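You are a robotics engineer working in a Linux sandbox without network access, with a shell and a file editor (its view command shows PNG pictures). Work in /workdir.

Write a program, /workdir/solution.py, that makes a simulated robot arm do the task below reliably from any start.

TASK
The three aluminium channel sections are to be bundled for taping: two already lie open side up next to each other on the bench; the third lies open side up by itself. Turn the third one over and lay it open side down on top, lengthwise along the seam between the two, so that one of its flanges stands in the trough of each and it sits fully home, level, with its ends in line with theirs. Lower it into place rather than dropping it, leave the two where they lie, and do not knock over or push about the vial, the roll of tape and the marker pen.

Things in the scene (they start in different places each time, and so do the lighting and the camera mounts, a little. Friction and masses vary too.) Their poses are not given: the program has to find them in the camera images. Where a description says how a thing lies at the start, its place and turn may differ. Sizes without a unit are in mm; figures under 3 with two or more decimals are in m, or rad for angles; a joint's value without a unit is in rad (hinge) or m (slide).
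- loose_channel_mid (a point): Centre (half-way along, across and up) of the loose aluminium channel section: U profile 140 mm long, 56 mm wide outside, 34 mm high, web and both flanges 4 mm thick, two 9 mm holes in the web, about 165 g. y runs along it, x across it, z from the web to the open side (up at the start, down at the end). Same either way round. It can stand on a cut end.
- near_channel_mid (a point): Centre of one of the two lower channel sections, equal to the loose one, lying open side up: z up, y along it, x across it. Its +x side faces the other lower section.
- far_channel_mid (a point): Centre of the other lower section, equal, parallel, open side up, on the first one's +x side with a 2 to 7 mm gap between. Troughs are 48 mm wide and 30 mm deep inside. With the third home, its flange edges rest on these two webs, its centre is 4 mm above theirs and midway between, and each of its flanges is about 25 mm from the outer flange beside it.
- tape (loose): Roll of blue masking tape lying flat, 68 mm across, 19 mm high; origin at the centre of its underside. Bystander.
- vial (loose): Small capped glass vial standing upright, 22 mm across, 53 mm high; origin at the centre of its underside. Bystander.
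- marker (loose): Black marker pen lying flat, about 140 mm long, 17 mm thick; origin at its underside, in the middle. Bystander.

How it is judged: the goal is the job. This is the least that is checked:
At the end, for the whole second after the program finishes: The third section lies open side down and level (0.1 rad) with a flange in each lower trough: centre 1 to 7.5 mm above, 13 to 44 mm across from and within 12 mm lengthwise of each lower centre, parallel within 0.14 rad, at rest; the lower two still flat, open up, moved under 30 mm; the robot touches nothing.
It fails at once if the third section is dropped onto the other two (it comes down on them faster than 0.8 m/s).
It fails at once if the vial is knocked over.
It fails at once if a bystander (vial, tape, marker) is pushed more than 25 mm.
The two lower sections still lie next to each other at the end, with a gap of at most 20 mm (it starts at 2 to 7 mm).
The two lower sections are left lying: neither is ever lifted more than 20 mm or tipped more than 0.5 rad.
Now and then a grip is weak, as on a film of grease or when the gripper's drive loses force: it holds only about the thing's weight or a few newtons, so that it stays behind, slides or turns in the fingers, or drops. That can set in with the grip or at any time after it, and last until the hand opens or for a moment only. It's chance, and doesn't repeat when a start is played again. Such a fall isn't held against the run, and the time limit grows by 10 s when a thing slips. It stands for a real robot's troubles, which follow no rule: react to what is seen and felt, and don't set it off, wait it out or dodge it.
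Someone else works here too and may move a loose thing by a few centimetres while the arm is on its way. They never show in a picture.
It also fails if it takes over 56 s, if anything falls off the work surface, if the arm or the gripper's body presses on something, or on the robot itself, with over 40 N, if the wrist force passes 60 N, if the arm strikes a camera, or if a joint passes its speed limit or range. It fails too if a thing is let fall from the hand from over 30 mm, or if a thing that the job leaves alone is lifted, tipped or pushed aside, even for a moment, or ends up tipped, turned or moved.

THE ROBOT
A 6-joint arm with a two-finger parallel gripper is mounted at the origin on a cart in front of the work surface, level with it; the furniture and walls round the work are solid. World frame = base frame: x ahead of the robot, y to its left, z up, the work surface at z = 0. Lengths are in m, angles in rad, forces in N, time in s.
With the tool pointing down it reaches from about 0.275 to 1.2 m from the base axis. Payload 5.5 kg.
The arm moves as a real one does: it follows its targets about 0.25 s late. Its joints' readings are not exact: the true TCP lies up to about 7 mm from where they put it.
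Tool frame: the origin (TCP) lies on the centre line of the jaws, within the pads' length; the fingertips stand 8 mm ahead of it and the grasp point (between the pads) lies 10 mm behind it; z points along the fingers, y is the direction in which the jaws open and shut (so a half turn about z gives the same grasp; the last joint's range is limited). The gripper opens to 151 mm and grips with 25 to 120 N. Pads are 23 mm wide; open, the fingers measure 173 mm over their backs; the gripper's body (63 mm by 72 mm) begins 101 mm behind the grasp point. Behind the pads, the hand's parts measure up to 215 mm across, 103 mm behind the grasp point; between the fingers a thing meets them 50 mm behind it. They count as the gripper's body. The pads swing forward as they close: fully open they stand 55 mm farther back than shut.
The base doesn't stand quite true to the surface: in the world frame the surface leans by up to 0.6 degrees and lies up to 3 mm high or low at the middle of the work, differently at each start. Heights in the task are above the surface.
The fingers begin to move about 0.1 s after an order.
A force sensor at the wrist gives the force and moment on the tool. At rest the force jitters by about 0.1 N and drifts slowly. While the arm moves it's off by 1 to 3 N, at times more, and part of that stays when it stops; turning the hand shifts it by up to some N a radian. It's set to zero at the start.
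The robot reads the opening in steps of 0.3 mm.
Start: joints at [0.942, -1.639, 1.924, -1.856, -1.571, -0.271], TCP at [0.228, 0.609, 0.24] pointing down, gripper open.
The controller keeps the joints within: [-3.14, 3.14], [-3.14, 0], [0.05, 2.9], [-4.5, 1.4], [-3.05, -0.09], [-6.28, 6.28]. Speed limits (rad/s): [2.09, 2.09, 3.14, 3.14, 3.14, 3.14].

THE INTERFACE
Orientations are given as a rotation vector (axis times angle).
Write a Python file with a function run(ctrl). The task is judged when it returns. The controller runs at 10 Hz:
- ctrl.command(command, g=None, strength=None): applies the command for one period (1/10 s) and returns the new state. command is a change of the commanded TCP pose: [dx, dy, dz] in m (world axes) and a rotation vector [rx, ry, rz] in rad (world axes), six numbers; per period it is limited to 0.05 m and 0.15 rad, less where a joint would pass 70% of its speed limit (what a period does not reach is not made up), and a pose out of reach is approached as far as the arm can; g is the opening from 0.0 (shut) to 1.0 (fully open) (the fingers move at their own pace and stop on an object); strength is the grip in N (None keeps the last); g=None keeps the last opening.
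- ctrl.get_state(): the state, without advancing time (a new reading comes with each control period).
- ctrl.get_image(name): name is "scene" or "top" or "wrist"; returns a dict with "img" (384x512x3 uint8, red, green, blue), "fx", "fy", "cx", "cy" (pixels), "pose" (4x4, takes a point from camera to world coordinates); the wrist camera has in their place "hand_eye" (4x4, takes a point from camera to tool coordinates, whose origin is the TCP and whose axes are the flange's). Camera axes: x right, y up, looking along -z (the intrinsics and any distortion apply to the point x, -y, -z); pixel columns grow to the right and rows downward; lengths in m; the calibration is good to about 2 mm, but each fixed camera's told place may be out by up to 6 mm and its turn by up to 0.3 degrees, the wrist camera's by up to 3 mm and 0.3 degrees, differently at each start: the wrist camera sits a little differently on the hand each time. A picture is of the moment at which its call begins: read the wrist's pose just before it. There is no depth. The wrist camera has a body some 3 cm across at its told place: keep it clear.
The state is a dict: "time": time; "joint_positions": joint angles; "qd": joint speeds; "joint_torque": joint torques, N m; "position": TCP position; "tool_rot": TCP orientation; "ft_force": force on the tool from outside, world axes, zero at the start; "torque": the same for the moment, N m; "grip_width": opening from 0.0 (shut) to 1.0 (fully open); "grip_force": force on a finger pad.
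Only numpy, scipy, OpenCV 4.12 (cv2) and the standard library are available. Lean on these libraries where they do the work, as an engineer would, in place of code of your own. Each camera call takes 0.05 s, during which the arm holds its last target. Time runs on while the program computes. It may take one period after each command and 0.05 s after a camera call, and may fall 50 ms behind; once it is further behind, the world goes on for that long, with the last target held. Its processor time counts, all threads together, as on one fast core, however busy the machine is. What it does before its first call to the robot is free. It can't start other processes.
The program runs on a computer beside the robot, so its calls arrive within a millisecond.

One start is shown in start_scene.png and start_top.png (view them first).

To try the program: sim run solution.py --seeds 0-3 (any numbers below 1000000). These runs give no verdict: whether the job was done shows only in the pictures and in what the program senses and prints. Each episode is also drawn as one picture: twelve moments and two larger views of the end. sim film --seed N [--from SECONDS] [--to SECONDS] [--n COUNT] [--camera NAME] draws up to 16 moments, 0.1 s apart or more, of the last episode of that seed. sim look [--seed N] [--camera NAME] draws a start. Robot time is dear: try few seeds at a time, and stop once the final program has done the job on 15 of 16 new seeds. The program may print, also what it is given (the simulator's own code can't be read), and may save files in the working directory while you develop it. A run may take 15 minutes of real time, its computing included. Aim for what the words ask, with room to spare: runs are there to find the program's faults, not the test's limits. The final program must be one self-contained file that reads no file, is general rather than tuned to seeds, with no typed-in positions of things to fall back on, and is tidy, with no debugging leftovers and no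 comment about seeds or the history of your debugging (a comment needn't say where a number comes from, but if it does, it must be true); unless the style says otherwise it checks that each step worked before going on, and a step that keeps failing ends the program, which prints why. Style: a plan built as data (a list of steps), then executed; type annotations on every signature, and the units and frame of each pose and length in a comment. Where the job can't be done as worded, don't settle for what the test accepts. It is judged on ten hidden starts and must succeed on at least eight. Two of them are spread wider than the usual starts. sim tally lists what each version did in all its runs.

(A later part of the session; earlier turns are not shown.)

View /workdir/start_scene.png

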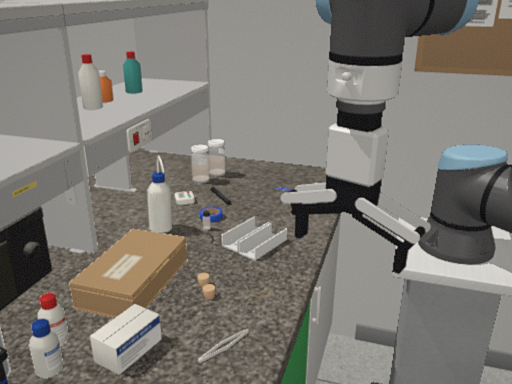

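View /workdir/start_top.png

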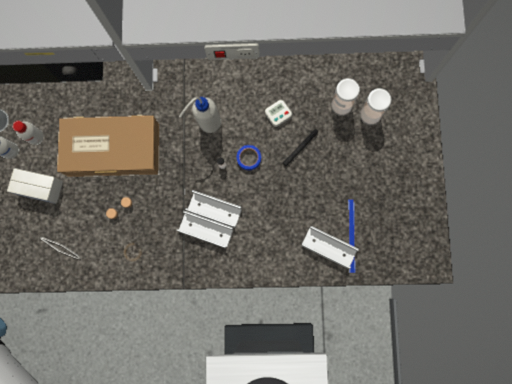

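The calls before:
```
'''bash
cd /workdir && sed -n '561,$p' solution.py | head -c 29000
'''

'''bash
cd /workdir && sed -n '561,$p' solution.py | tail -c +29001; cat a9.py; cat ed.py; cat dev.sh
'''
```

```text
    grips = []
    for face, spin in itertools.product((0, np.pi), (np.pi / 2, -np.pi / 2)):
        def add(side: float, position: Sequence[float], tilt: float, width: float) -> None:
            hand = (pose_of(rotvec=(0, face + side, 0)) @ pose_of(position, (tilt, 0, 0))
                    @ pose_of(rotvec=(0, 0, spin)) @ FLIP)
            grips.append(Grip(np.linalg.inv(hand), width, 10 * abs(position[1])))

        for tilt in np.radians([0, 30, -30, 40, -40, 50, -50]):
            add(0, (0, 0, 0.012), tilt, WIDTH)
            add(np.pi / 2, (0, 0, WIDTH / 2 - 0.003), tilt, HEIGHT)
        for end in (-1, 1):
            add(0, (0, end * (LENGTH / 2 - 0.02), 0), -end * np.pi / 2, WIDTH)
            add(0, (0, end * (LENGTH / 2 - 0.02), 0.012), 0, WIDTH)
    return grips


GRIPS = all_grips()


def hand_for(held: Pose, section: Pose) -> Hand | None:
    """The hand that holds a section (pose in the hand frame) at a world pose, if there is one."""
    pose = section @ np.linalg.inv(held)
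    return hand_at(pose) if abs(pose[2, 1]) < 0.4 and -pose[2, 2] > np.cos(MAX_PITCH) else None


def hand_cost(hand: Hand, bench: Bench, offsets: Array = np.zeros((1, 3))) -> Array:
    """How awkward a hand is at each of some world offsets (m): counts the arm's nearness to the
    wall, the shelves and its base as it draws back, and low parts of the hand near clutter."""
    pose = hand_pose(hand)
    wrist = shifted(hand, back=LOOK_BACK)[:3] - WRIST_BACK * pose[:3, 2] + offsets
    angle = base_angle(wrist)
    left = np.c_[-np.sin(angle), np.cos(angle), np.zeros(len(wrist))]
    inward = left @ np.cross(np.eye(3), pose[:3, 2])
    forearm_y = wrist[:, 1] + 0.12 * inward[:, 1] / np.linalg.norm(inward, axis=1) - 0.19 * left[:, 1]
    margins = np.stack([wrist[:, 1] - bench.right - 0.055, forearm_y - bench.right - 0.035,
                        bench.back - wrist[:, 0] - 0.07, np.hypot(wrist[:, 0], wrist[:, 1]) - 0.30])
    cost = np.sum(np.maximum(0.04 - margins, 0) * 30 + np.maximum(-margins, 0) * 2500, axis=0)
    centres = apply(pose, HAND_BALLS[:, :3]) + offsets[:, None]
    for distances, height in ((bench.to_standing, 0.075), (bench.to_bulky, 0.2)):
        near = np.clip(1 - (bench.lookup(distances, centres) - HAND_BALLS[:, 3]) / 0.025, 0, 1.5)
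        low = np.clip((height - centres[..., 2] + HAND_BALLS[:, 3]) / 0.03, 0, 1)
        cost += 3 * np.sum(near * low, axis=1)
    return cost + 3 * max(abs(hand[4]) - 0.7, 0) ** 2


def turn_cost(start: Hand, end: Hand) -> float:
    """Cost of turning the empty hand to another's yaw."""
    return 0.3 * abs(wrap(end[3] - start[3]))


def swing_cost(start: Hand, end: Hand, bench: Bench) -> float:
    """Cost of turning the loaded hand, leaning as it does at `start`, to another's yaw."""
    turn = wrap(end[3] - start[3])
    if abs(turn) > MAX_LOADED_TURN:
        return np.inf
    halfway = start + (0, 0, 0.06, turn / 2, 0)
    return 0.3 * (abs(turn) + turn ** 2) + (hand_cost(halfway, bench)[0] if abs(turn) > 0.8 else 0.0)


def opening_for(hand: Hand, width: float, pair: Pair) -> float | None:
    """The widest opening (m) at which the fingers come down to a hand without meeting the pair."""
    finger = np.array(list(itertools.product((-0.012, 0, 0.012), np.linspace(0, 0.011, 5), (-0.01, 0.018))))
    flanges = np.array([pair.gap + WALL, pair.gap + 2 * WIDTH - WALL]) / 2      # m from the seam
    for play in PLAY:
        points = finger + (0, (width + play) / 2, 0)
        x, y, z = apply(np.linalg.inv(pair.pose) @ hand_pose(hand), np.vstack([points, points * (1, -1, 1)])).T
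        over_flange = np.abs(np.abs(x)[:, None] - flanges).min(axis=1) < WALL / 2 + (0.004 if play == PLAY[0] else 0.002)
        if not np.any(over_flange & (np.abs(y) < LENGTH / 2 + 0.005) & (z < HEIGHT / 2 + 0.003)):
            return width + play
    return None


def free_spots(bench: Bench, pair: Pair, near: Array) -> tuple[Array, Array]:
    """The best world points (m, on z = 0) to set the section down on from a point, and their costs."""
    spots = np.c_[np.vstack([bench.spots, near[:2]]), np.zeros(len(bench.spots) + 1)]
    beside = np.abs(apply(np.linalg.inv(pair.pose), spots)[:, :2]) - (WIDTH + pair.gap / 2, LENGTH / 2)
    room = np.minimum(bench.lookup(bench.room, spots), np.linalg.norm(np.maximum(beside, 0), axis=1))
    costs = (np.maximum(0.15 - room, 0) * 15 + np.maximum(0.09 - room, 0) * 300
             + 3 * np.linalg.norm(spots[:, :2] - near[:2], axis=1)
             + 1.5 * np.linalg.norm(spots - pair.pose[:3, 3], axis=1))
    best = np.argsort(costs)[:150]
    return spots[best], costs[best]


@dataclass(frozen=True)
class Step:
    """One entry of the plan: a method of `Job` and its arguments."""
    name: str
    action: Callable[..., None]
    arguments: tuple[Any, ...] = ()


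def choose_route(loose: Pose, pair: Pair, bench: Bench, hand: Hand) -> tuple[Grip, Pose | None, Grip | None]:
    """The cheapest way home for the section at a world pose: the first grip and, unless that
    will do, the world pose (on z = 0) to stand it in and the grip to take from there."""
    picks, puts = [], []        # grip, hand, cost
    for grip in GRIPS:
        pick = hand_for(grip.held, loose)
        if pick is not None and opening_for(pick, grip.width, pair) is not None:
            picks.append((grip, pick, grip.cost + hand_cost(pick, bench)[0] + turn_cost(hand, pick)))
        for put in (hand_for(grip.held, home) for home in (pair.home(), pair.home() @ END_FOR_END)):
            if put is not None and put[4] < 0.1 and grip.width == WIDTH:    # with the camera on top
                puts.append((grip, put, grip.cost + hand_cost(put, bench)[0]))

    routes = [(pick_cost + put_cost + swing_cost(put, pick, bench), grip, None, None)
              for (grip, pick, pick_cost), (put_grip, put, put_cost) in itertools.product(picks, puts)
              if grip is put_grip]
    spots, spot_cost = free_spots(bench, pair, loose[:3, 3])
    for yaw, end in itertools.product(np.arange(16) * np.pi / 8, (np.eye(4), END_FOR_END)):
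        stand = pose_of(rotvec=(0, 0, yaw)) @ ON_END @ end
        legs: list[list[tuple[Grip, Hand, Array]]] = [[], []]
        for leg, choices in zip(legs, (picks, puts)):
            for grip, other, cost in choices:
                there = hand_for(grip.held, stand)
                if there is not None and (swing := swing_cost(other, there, bench)) < np.inf:
                    leg.append((grip, there, cost + swing + hand_cost(there, bench, spots)))
        for (first, down, cost_in), (second, up, cost_out) in itertools.product(*legs):
            total = 5 + spot_cost + cost_in + cost_out + turn_cost(down, up)
            routes.append((total.min(), first, nudged(stand, spots[total.argmin()]), second))

    cheapest = min(routes, key=lambda route: route[0], default=(np.inf,))
    if cheapest[0] > 40:
        raise StepFailed("there is no room to grip and turn the section as it lies")
    return cheapest[1:]


def build_plan(job: Job) -> list[Step]:
    """The steps that bring the section home from how it lies now."""
    inspection = Step("inspect the bundle", Job.inspect)
    if job.is_home():
        return [inspection]
    first, stand, second = choose_route(job.loose, job.pair, job.bench, job.arm.target)
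    steps = [Step("reach for the section", Job.reach, (first,)),
             Step("grip and lift it", Job.pick_up, (first,))]
    if stand is not None:
        steps += [Step("stand it on its end", Job.stand_up, (stand,)),
                  Step("reach for it from the web's side", Job.reach, (second,)),
                  Step("grip and lift it again", Job.pick_up, (second,))]
    return steps + [Step("bring it over the seam, open side down", Job.carry_to_seam),
                    Step("lower it home", Job.lower_home), inspection]


# ----------------------------------------------------------------------------- the arm

class Arm:
    """Guarded motion of the hand, the gripper and the cameras."""

    def __init__(self, ctrl: Any) -> None:
        self.ctrl = ctrl
        self.state = ctrl.get_state()
        self.target = hand_at(self.pose())      # the hand as last commanded
        self.commanded = self.tool()            # the TCP's world pose as last commanded
        self.camera_error = 0.0                 # m, of the wrist camera's told place, tool y
        self.shut = False                       # whether the fingers were last told to shut
        self.load_width: float | None = None    # m, opening while a section is held

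    def tool(self) -> Pose:
        """Measured world pose of the TCP."""
        return pose_of(self.state["position"], self.state["tool_rot"])

    def pose(self) -> Pose:
        """Measured world pose of the hand."""
        return self.tool() @ pose_of((0, 0, HAND_Z))

    def opening(self) -> float:
        """Measured opening, m."""
        return float(np.clip(self.state["grip_width"], 0, 1)) * STROKE

    def force(self) -> Array:
        """Force on the tool, N, world axes."""
        return np.array(self.state["ft_force"])

    def tick(self, hand: Hand, opening: float | None = None) -> None:
        """Command a hand, and perhaps an opening (m), for one period."""
        tool = hand_pose(hand) @ pose_of((0, 0, -HAND_Z))
        turn = Rotation.from_matrix(tool[:3, :3] @ self.commanded[:3, :3].T).as_rotvec()
        self.state = self.ctrl.command([*(tool[:3, 3] - self.commanded[:3, 3]), *turn],
                                       None if opening is None else opening / STROKE, GRIP_FORCE)
        self.shut = self.shut if opening is None else opening == 0
        self.target, self.commanded = hand, tool

    def measured(self) -> Hand:
        """The measured hand, with its yaw counted like the target's."""
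        hand = hand_at(self.pose())
        hand[3] = self.target[3] + wrap(hand[3] - self.target[3])
        return hand

    def halt(self, back_off: Array = np.zeros(3)) -> None:
        """Stop where the hand is now, plus a world offset (m)."""
        goal = self.measured() + (*back_off, 0, 0)
        gap = goal - self.target
        for hand in np.linspace(self.target, goal, int(max(np.linalg.norm(gap[:3]) / 0.045,
                                                           np.linalg.norm(gap[3:]) / 0.14)) + 2)[1:]:
            self.tick(hand)

    def check(self, rest_force: Array) -> None:
        """Stop if the hand meets something or has lost what it held."""
        push = self.force()
        if np.linalg.norm(push) > max(BUMP_FORCE, np.linalg.norm(rest_force) + 8):
            self.halt(0.004 * push / np.linalg.norm(push))
            raise StepFailed(f"the hand met something with {np.linalg.norm(push):.0f} N")
        if self.load_width is not None and self.opening() < self.load_width - 0.008:
            self.load_width = None
            self.halt(np.array([0, 0, 0.02]))
            raise StepFailed("the section slipped out of the fingers")

    def move(self, waypoints: Sequence[Hand], speed: float, opening: float | None = None,
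             settle: float = 0.001) -> None:
        """Move through waypoints at a speed (m/s), rounding the corners, until within `settle`
        (m) of the last. An opening (m) is ordered on the way."""
        corners = np.array([self.target, *waypoints])
        corners[:, 3] = np.unwrap(corners[:, 3])
        path = np.vstack([corners[0], *(np.linspace(a, b, 7)[1:] for a, b in zip(corners, corners[1:]))])
        wrists = np.array([apply(hand_pose(hand), np.array([0, 0, -WRIST_BACK])) for hand in path])
        legs = np.diff(path, axis=0)
        durations = [np.linalg.norm(legs[:, :3], axis=1) / speed, np.linalg.norm(legs[:, 3:], axis=1) / TURN_RATE,
                     np.abs(np.diff(base_angle(wrists))) / BASE_RATE]
        times = np.cumsum([0, *np.max(durations, axis=0) + 1e-6])
        clock = np.arange(0, times[-1] + 3 * PERIOD, PERIOD) - PERIOD
        points = np.column_stack([np.interp(clock, times, column) for column in path.T])
        rest_force = self.force()
        for hand in ndimage.uniform_filter1d(points, 3, axis=0, mode="nearest")[1:]:
            self.tick(hand, opening)
            self.check(rest_force)
        for waited in range(30):
            error = self.measured() - path[-1]
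            if np.linalg.norm(error[:3]) + 0.1 * np.linalg.norm(error[3:]) < settle:
                return
            if waited >= 8 and np.abs(self.state["qd"]).max() < 0.01:
                self.commanded = self.tool()    # the controller cut a command short
                self.target = self.measured()
            gap = path[-1] - self.target
            self.tick(self.target + gap / max(1.0, np.linalg.norm(gap[:3]) / 0.02, np.linalg.norm(gap[3:]) / 0.08))
            self.check(rest_force)
        raise StepFailed("the arm does not reach its target")

    def travel(self, goal: Hand, opening: float) -> None:
        """Take the empty hand over everything to a goal, opening it (m). The hand is upright
        for any large turn, and turns the way that unwinds the last joint."""
        start, goal = self.target, goal.copy()
        goal[3] = start[3] + wrap(goal[3] - start[3])
        if abs(goal[3]) > 3.4:
            goal[3] = wrap(goal[3])
        waypoints = start + np.outer((0.15, 0.5, 0.85), goal - start)
        waypoints[:, 2] = np.maximum(waypoints[:, 2], TRAVEL_Z)
        waypoints[:, 3] = np.linspace(start[3], goal[3], 3)
        waypoints[:, 4] *= abs(goal[3] - start[3]) < 1.0
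        self.move([*waypoints, goal], FAST, opening, settle=0.004)

    def set_fingers(self, opening: float) -> None:
        """Order an opening (m) and wait until the fingers stand still."""
        for waited in range(20):
            before = self.opening()
            self.tick(self.target, opening)
            if waited >= 2 and abs(self.opening() - before) < 0.0005:
                return

    def close_on(self, width: float) -> bool:
        """Close gently, as the pads press down while they close; tell whether they hold
        something of about this width (m) firmly."""
        for opening in [width + 0.016, *np.arange(width + 0.009, width - 0.008, -0.003)]:
            self.tick(self.target, min(opening, self.opening()))
            if self.state["grip_force"] > GRIP_FORCE / 2 and self.opening() < width + 0.002:
                break
        self.set_fingers(0.0)
        return abs(self.opening() - width) < 0.005 and self.state["grip_force"] > 0.8 * GRIP_FORCE

    def feel_down(self, depth: float, speed: float = CREEP) -> bool:
        """Creep down (m/s) by at most `depth` (m); tell whether something was felt."""
        rest_force = self.force()
        self.tick(self.target)
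        rest_force = (rest_force + self.force()) / 2
        bottom = self.target[2] - depth
        while self.target[2] > bottom:
            self.tick(shifted(self.target, up=-speed * PERIOD))
            if self.force()[2] - rest_force[2] > TOUCH_FORCE:
                self.halt()
                self.tick(self.target)
                if self.force()[2] - rest_force[2] > TOUCH_FORCE / 2:
                    return True
            self.check(rest_force)
        return False

    def wrist_view(self) -> View:
        """A picture from the wrist camera."""
        self.state = self.ctrl.get_state()
        shot = self.ctrl.get_image("wrist")
        camera = self.tool() @ pose_of((0, -self.camera_error, 0)) @ np.array(shot["hand_eye"]) @ FLIP
        return View(shot, camera, gripper_boxes(self.tool(), self.opening()))

    def top_view(self) -> View:
        """A picture from the overhead camera."""
        shot = self.ctrl.get_image("top")
        return View(shot, np.array(shot["pose"]) @ FLIP)


# ----------------------------------------------------------------------------- the job

class Job:
    """What is known of the scene, and the steps that act on it."""

    def __init__(self, ctrl: Any) -> None:
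        self.arm = Arm(ctrl)
        view = self.arm.top_view()
        self.pair, self.loose = find_sections(view)     # loose: its last known world pose
        self.bench = Bench(view, [self.loose, *self.pair.sections()])
        self.level = 0.0                                # m, world height of the bench
        self.held = np.eye(4)                           # the section in the hand frame

    def report(self, text: str) -> None:
        """Print a line with the time."""
        print(f"{self.arm.state['time']:5.1f} s  {text}")

    def execute(self, steps: Sequence[Step]) -> None:
        """Carry out steps in order; one that fails raises StepFailed."""
        for step in steps:
            self.report(step.name)
            step.action(self, *step.arguments)

    # Looking.

    def track_loose(self) -> float:
        """Update the resting section's pose from the wrist camera; tell how far (m) it moved."""
        view, lower = self.arm.wrist_view(), self.pair.sections()
        near_pair = self.pair.is_near(self.loose)       # where its edges are easily confused with theirs
        pose, share = best_fit(fit_resting(view, self.loose, reach, lower)
                               for reach in ((0.01,) if near_pair else (0.015, 0.035, 0.06)))
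        if share < 0.95:                                # from afar, its two faces look alike
            flipped, flipped_share = fit_resting(view, pose @ FLIP, 0.012, lower, rise=0.006)
            if flipped_share > max(share + 0.04, SURE_FIT):
                self.loose = flipped
                raise FacesAway("the section faces the other way")
        if share < (GOOD_FIT if near_pair else FAIR_FIT):
            raise StepFailed("the section is not where it was")
        moved = float(np.linalg.norm(pose[:3, 3] - self.loose[:3, 3]))
        self.loose = pose
        if near_pair:
            self.track_pair(view, [pose], SURE_FIT)
        else:
            self.level = underside(pose)
        return moved

    def track_pair(self, view: View, others: Sequence[Pose], enough: float = GOOD_FIT) -> bool:
        """Update the pair, perhaps hidden in part by other world poses; tell whether it was seen."""
        pair, share = best_fit(fit_pair(view, self.pair, reach, others) for reach in (0.015, 0.035, 0.06))
        if share >= enough:
            self.pair = pair
        return share >= enough

    def measure_held(self, view: View) -> tuple[Pose, float]:
        """The section's pose in the hand frame, however it has turned between the pads, and
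        the share of its edges found."""
        hand, lower = self.arm.pose(), self.pair.sections()
        held, share = fit_held(view, hand, self.held, 0.01, 0.1, lower)
        if share < SURE_FIT:
            stayed = np.linalg.inv(hand) @ self.loose
            guesses = [stayed] if abs(stayed[1, 3]) < 0.005 and np.linalg.norm(stayed[:3, 3]) < LENGTH / 2 else []
            turns = (0, 1, -1) if share > FAIR_FIT else (0, 1, -1, 2, -2, 3, -3, 4, -4)
            guesses += [pose_of(rotvec=(0, 0.4 * turn, 0)) @ self.held for turn in turns]
            other, _ = best_fit((fit_held(view, hand, guess, 0.03, 0.3, lower) for guess in guesses), 0.9)
            other, other_share = fit_held(view, hand, other, 0.008, 0.08, lower)
            if other_share > share + 0.1:
                held, share = other, other_share
        if share < FAIR_FIT:
            raise StepFailed("the section cannot be made out in the hand")
        return held, share

    def track_held(self, view: View) -> bool:
        """Take note if the section has clearly shifted in the fingers; tell whether it has."""
        unchanged = share_found(view, [self.arm.pose() @ self.held], self.pair.sections())
        if unchanged > 0.9:
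            return False
        held, share = self.measure_held(view)
        if share < unchanged + 0.12 or not differ(self.held, held, 0.003, 0.05):
            return False
        self.report("the section has shifted in the fingers")
        self.held = held
        return True

    # Handling.

    def holding_at(self, section: Pose) -> Hand:
        """The hand that has the held section at a world pose."""
        hand = hand_for(self.held, section)
        if hand is None or hand[2] - underside(section) < 0.022 or hand_cost(hand, self.bench)[0] > 30:
            raise StepFailed("the section has turned too far in the fingers")
        return hand

    def home_pose(self) -> Pose:
        """World pose of the held section at home, whichever way round is handier."""
        def cost(home: Pose) -> float:
            hand = hand_at(home @ np.linalg.inv(self.held))
            return hand_cost(hand, self.bench)[0] + swing_cost(hand, self.arm.target, self.bench)

        return min(self.pair.home(), self.pair.home() @ END_FOR_END, key=cost)

    def set_down(self, section: Pose, hover: float, doubt: float, play: float) -> None:
        """Lower the section to a world pose from `hover` (m) above it, watching it in the fingers.
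        Creep from `doubt` (m) above until it is felt to rest; then open by `play` (m) and draw back."""
        def steady_at(height: float, speed: float) -> bool:
            self.arm.move([shifted(self.holding_at(section), up=height)], speed, settle=0.002)
            return not self.track_held(self.arm.wrist_view())

        if not any(steady_at(hover, CARRY) and steady_at(doubt, SLOW) for _ in range(3)):
            raise StepFailed("the section keeps shifting in the fingers")
        felt = self.arm.feel_down(doubt + FEEL)
        self.loose = self.arm.pose() @ self.held
        self.report(f"touched down {1000 * (self.loose[2, 3] - section[2, 3]):+.1f} mm from the expected height"
                    if felt else "no touch was felt")
        self.let_go(play)

    def let_go(self, play: float) -> None:
        """Open by `play` (m) and raise the fingers clear of the section."""
        self.arm.load_width = None
        self.arm.set_fingers(self.arm.opening() + play)
        self.arm.move([self.above_loose(self.arm.target)], CARRY, settle=0.03)

    def above_loose(self, hand: Hand) -> Hand:
        """A hand at the resting section, raised until the fingers are clear of it."""
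        return shifted(hand, back=0.02, up=2 * self.loose[2, 3] - underside(self.loose) + 0.035 - hand[2])

    # The steps of a plan.

    def reach(self, grip: Grip) -> None:
        """Bring the open fingers round the section, looking at it twice on the way."""
        def goal() -> Hand:
            return hand_at(self.loose @ np.linalg.inv(grip.held))

        self.arm.travel(shifted(goal(), back=LOOK_BACK, up=0.11), grip.width + PLAY[0])
        self.track_loose()
        for _ in range(3):
            self.arm.move([self.above_loose(goal())], CARRY, settle=0.003)
            if self.track_loose() < 0.008:
                break
        else:
            raise StepFailed("the section keeps moving")
        opening = opening_for(goal(), grip.width, self.pair)
        if opening is None:
            raise StepFailed("there is no room for the fingers beside the section")
        tight = opening < grip.width + PLAY[0]
        self.arm.move([shifted(goal(), up=0.035 if tight else 0.02)], 2 * SLOW, opening, 0.001 if tight else 0.02)
        self.arm.move([goal()], 2 * CREEP if tight else SLOW / 2, settle=0.0015)

    def pick_up(self, grip: Grip) -> None:
        """Close the fingers, lift, and see that the section has come along."""
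        opening = self.arm.opening()
        for _ in range(2):
            if self.arm.close_on(grip.width):
                break
            self.arm.set_fingers(opening)
        else:
            raise StepFailed("the fingers get no hold on the section")
        self.arm.load_width, self.held = self.arm.opening(), grip.held
        lift = max(self.level + CARRY_Z - self.loose[2, 3], 0.035)
        self.arm.move([shifted(self.arm.target, up=lift)], CARRY, settle=0.004)
        view = self.arm.wrist_view()
        held, share = fit_held(view, self.arm.pose(), grip.held, 0.002, 0.005, self.pair.sections())
        if share > GOOD_FIT:
            self.held = held
        self.track_held(view)
        if differ(grip.held, self.held, 0.015, 0.15):
            raise StepFailed("the section did not come along as it was gripped")
        self.arm.camera_error += self.held[1, 3]        # the jaws centre what they hold
        self.held = nudged(self.held, (0, -self.held[1, 3], 0))

    def stand_up(self, stand: Pose) -> None:
        """Carry the section to its standing place (world pose on z = 0), turn it and set it down."""
        stand = nudged(stand, (0, 0, self.level))
        start, end = self.arm.target, self.holding_at(stand)
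        over = np.array([*end[:2], start[2], end[3], start[4]])
        self.arm.move([over, shifted(end, up=0.03)], CARRY, settle=0.003)
        self.set_down(stand, 0.03, FEEL, PLAY[0])

    def carry_to_seam(self) -> None:
        """Turn the section open side down, hold it just short of the pair and find the pair."""
        self.arm.move([np.array([*self.arm.target[:4], self.holding_at(self.home_pose())[4]])], CARRY, settle=0.005)
        self.track_held(self.arm.wrist_view())
        over = shifted(self.holding_at(self.home_pose()), back=LOOK_BACK, up=0.066)
        self.arm.move([shifted(over, up=max(self.arm.target[2] - over[2], 0)), over], CARRY, settle=0.003)
        view = self.arm.wrist_view()
        with suppress(StepFailed):      # metal against metal; it is looked at again before lowering
            self.track_held(view)
        if not self.track_pair(view, [self.arm.pose() @ self.held]):
            raise StepFailed("the lower sections are not where they were")

    def lower_home(self) -> None:
        """Line the section up with the pair and set it down in the troughs."""
        doubt = FEEL + max(self.level - underside(self.pair.pose) - 0.003, 0)
        self.set_down(self.home_pose(), 0.045, doubt, PLAY[1])

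    def inspect(self) -> None:
        """Measure the bundle from above and accept it only if the section is home."""
        above = np.array([*self.loose[:3, 3], *self.arm.target[3:]])
        self.arm.move([shifted(above, back=0.05, up=0.11)], CARRY, WIDTH + PLAY[0], settle=0.003)
        view = self.arm.wrist_view()
        self.track_pair(view, [self.loose])
        home = self.pair.home()
        seated = nudged(home, (*(self.loose[:2, 3] - home[:2, 3]), 0))
        pose, share = best_fit(fit_resting(view, seated, reach, self.pair.sections(), rise=0.0005)
                               for reach in (0.01, 0.025))
        if share < FAIR_FIT or self.pair.misfit(self.loose) == np.inf:
            raise StepFailed("the section is not seated in the troughs")
        self.loose = pose
        across, along, skew = self.pair.offset(pose)
        self.report(f"off home by {1000 * across:+.1f} mm across, {1000 * along:+.1f} mm along and "
                    f"{skew:+.3f} rad; the gap is {1000 * self.pair.gap:.1f} mm")
        if not self.is_home():
            raise StepFailed("the section is not quite home")

    def is_home(self) -> bool:
        """Whether the section is within tolerance, or within twice that when it is too late to reseat it."""
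        return self.pair.misfit(self.loose) <= (1 if self.arm.state["time"] < LAST_RETOUCH else 2)

    # After a failed step.

    def put_aside(self) -> None:
        """Set the held section down on the bench, the way up that it hangs nearest to."""
        arm, known = self.arm, True
        arm.load_width = arm.opening()
        try:
            self.held, _ = self.measure_held(arm.wrist_view())
        except StepFailed:
            known = False
        section, hand = arm.pose() @ self.held, arm.target.copy()
        slope = np.arctan2(section[2, 1], section[:2, 1] @ (np.cos(hand[3]), np.sin(hand[3])))
        turn = min((turn for turn in slope + np.arange(-4, 5) * np.pi / 2 if abs(hand[4] + turn) < MAX_PITCH), key=abs)
        height = underside(section) - self.level
        if not (known and abs(turn) < 0.1 and height < FEEL):
            hand[4] += turn * known
            spots, costs = free_spots(self.bench, self.pair, section[:3, 3])
            hand[:3] = 0, 0, LENGTH / 2
            hand[:2] = spots[np.argmin(costs + hand_cost(hand, self.bench, spots)), :2]
            hang = hand[2] - underside(hand_pose(hand) @ self.held) if known else CARRY_Z - FEEL
            hand[2] = self.level + max(hang, 0.022) + FEEL
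            high = max(arm.target[2], self.level + np.linalg.norm(self.held[:3, 3]) + CARRY_Z - 0.01)
            arm.move([shifted(arm.target, up=high - arm.target[2]), shifted(hand, up=high - hand[2])], CARRY, settle=0.01)
            arm.move([hand], SLOW, settle=0.002)
            height = FEEL if known else hang - 0.022
        arm.feel_down(max(height, 0) + FEEL, CREEP if known else 2 * CREEP)
        self.loose = arm.pose() @ self.held
        self.let_go(PLAY[1])

    def empty_hand(self) -> None:
        """Set down whatever is still between the fingers."""
```

```text
       if self.arm.shut:
            self.arm.set_fingers(0.0)
            if self.arm.opening() > 0.003:
                self.put_aside()
            else:
                self.loose = self.arm.pose() @ self.held    # it fell from about here
        self.arm.load_width = None

    def search(self) -> None:
        """Find how the sections lie now: aslant if there is room, as the two faces of a section
        look alike from straight above; failing that from above, here and to either side."""
        arm, bench = self.arm, self.bench
        arm.move([shifted(arm.target, up=max(0.17 - arm.target[2], 0))], CARRY, settle=0.05)
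        last, yaw = self.loose[:2, 3], arm.target[3]
        aslant = [shifted(np.array([*last, 0.25, yaw, 0.3]), back=0.09),
                  shifted(np.array([*last, 0.22, yaw, -0.7]), back=0.16)]
        limits = (bench.front + 0.08, bench.right + 0.18), (bench.back - 0.15, np.inf)
        above = [np.array([*np.clip(last + (0, aside), *limits), 0.3, yaw, 0.0]) for aside in (0, 0.14, -0.14)]

        def look_from(hand: Hand) -> tuple[Pose, float]:
            arm.move([hand], FAST, STROKE, settle=0.005)
            view = arm.wrist_view()
            self.track_pair(view, [], SURE_FIT)
            return best_fit(search_loose(view, bench, self.pair, self.loose, self.level))

        hands = [hand for hand in aslant if hand_cost(hand, bench)[0] < 2][:1] + above
        pose, share = best_fit(map(look_from, hands), GOOD_FIT + 0.05)
        if share < FAIR_FIT:
            raise StepFailed("the section is nowhere to be seen")
        self.loose = pose


def run(ctrl: Any) -> None:
    """Plan and execute; after a failed step, recover and plan afresh."""
    try:
        job = Job(ctrl)
    except StepFailed as failure:
        print(f"Giving up: {failure}.")
        return
    recovery: list[Step] = []
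    for _ in range(MAX_PLANS):
        try:
            job.execute(recovery)
            job.execute(build_plan(job))
            job.report("done")
            return
        except StepFailed as failure:
            job.report(f"failed: {failure}")
            recovery = [] if isinstance(failure, FacesAway) else [Step("empty the hand", Job.empty_hand),
                                                                   Step("look for the section", Job.search)]
    print(f"Giving up after {MAX_PLANS} attempts.")
# replay: false shifts on every in-hand picture, false flips on every resting look, searches
import glob
from dbg import *
from scipy.spatial.transform import Rotation as R
np.set_printoptions(precision=3,suppress=True,linewidth=170)
class A:
    def pose(s): return s.p
n=m=0;U=[]
for fn in sorted(glob.glob('data/[cCLMBGK]_*.pkl')):
    L=load(fn); G=[];step=''
    for e in L:
        if e[0]=='r' and not e[1].startswith(('the','touch')): step=e[1]
        if e[0]=='i': G.append([e,[],step])
        if e[0]=='f': G[-1][1].append(e)
    v0=S.View(G[0][0][2],G[0][0][2]['pose']@S.FLIP); P,lo=S.find_sections(v0); B=S.Bench(v0,[lo,*P.sections()]); held=None; cam=None; level=0; last=lo
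    for k,(e,fs,step) in enumerate(G):
        if e[3]!='wrist': continue
        v=wview(e[1],e[2]); hand=S.pose_of(e[1]['position'],e[1]['tool_rot'])@S.pose_of((0,0,S.HAND_Z))
        if fs: cam=np.linalg.inv(hand)@fs[0][4]
        v.camera=hand@cam
        J=S.Job.__new__(S.Job); J.arm=A(); J.arm.p=hand; J.arm.wrist_view=lambda:v; J.report=lambda t:0; J.pair=P; J.loose=S.pose_of((0,0,5))
        ones=[f for f in fs if len(f[1])==1]
        if [f for f in fs if len(f[1])==2] and not step.startswith('look'): J.track_pair(v,[f for f in fs if len(f[1])==2][0][2]); P=J.pair
        if step.startswith('grip'):
            held,_=S.fit_held(v,hand,np.linalg.inv(hand)@ones[0][1][0],.002,.005,P.sections()); held=S.nudged(held,(0,0,0)); first=True
        elif step.startswith(('stand','bring','lower')) and held is not None and e[1]['grip_force']>10:
            if first: held=S.nudged(held,(0,-held[1,3],0)) if fs else held; first=not fs
            J.held=held; n+=1; U.append(S.share_found(v,[hand@held],P.sections()))
            try:
                if J.track_held(v): print(fn,k,step,'SHIFT',(J.held-held)[:3,3]*1000,U[-1])
            except S.StepFailed as x: print(fn,k,step,x,U[-1])
        elif step.startswith('reach') and ones:
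            J.loose=last=max(ones,key=lambda f:f[3])[1][0]; m+=1; J.level=level
            try: J.track_loose(); level=J.level
            except S.StepFailed as x: print(fn,k,step,x)
        elif step.startswith('look'):
            t=max(ones,key=lambda f:f[3])[1][0]; J.track_pair(v,[],.8)
            p,s=S.best_fit(S.search_loose(v,B,J.pair,t,level)); print(fn,k,'search %.2f'%s,(p-t)[:3,3]*1000,p[2,:3].round(1),t[2,:3].round(1))
print(n,m,np.percentile(U,[0,5,25,50]))
class Ed:
    def __init__(s): s.s=open('solution.py').read()
    def rep(s,a,b):
        assert s.s.count(a)==1,(s.s.count(a),a)
        s.s=s.s.replace(a,b)
    def between(s,a,b,new):
        i=s.s.index(a); j=s.s.index(b,i) if b else len(s.s)
        s.s=s.s[:i]+new+s.s[j:]
    def save(s): open('solution.py','w').write(s.s)
#!/bin/bash
# dev.sh TAG SEEDS [injectfile]
python3 - "$1" "$3" <<'P'
import sys
h=open('harness.txt').read()
if sys.argv[2]: h=h.replace('#INJECT',open(sys.argv[2]).read())
open('dev.py','w').write(open('solution.py').read()+h+f"\n_TAG={sys.argv[1]!r}\n")
P
sim run dev.py --seeds $2
```

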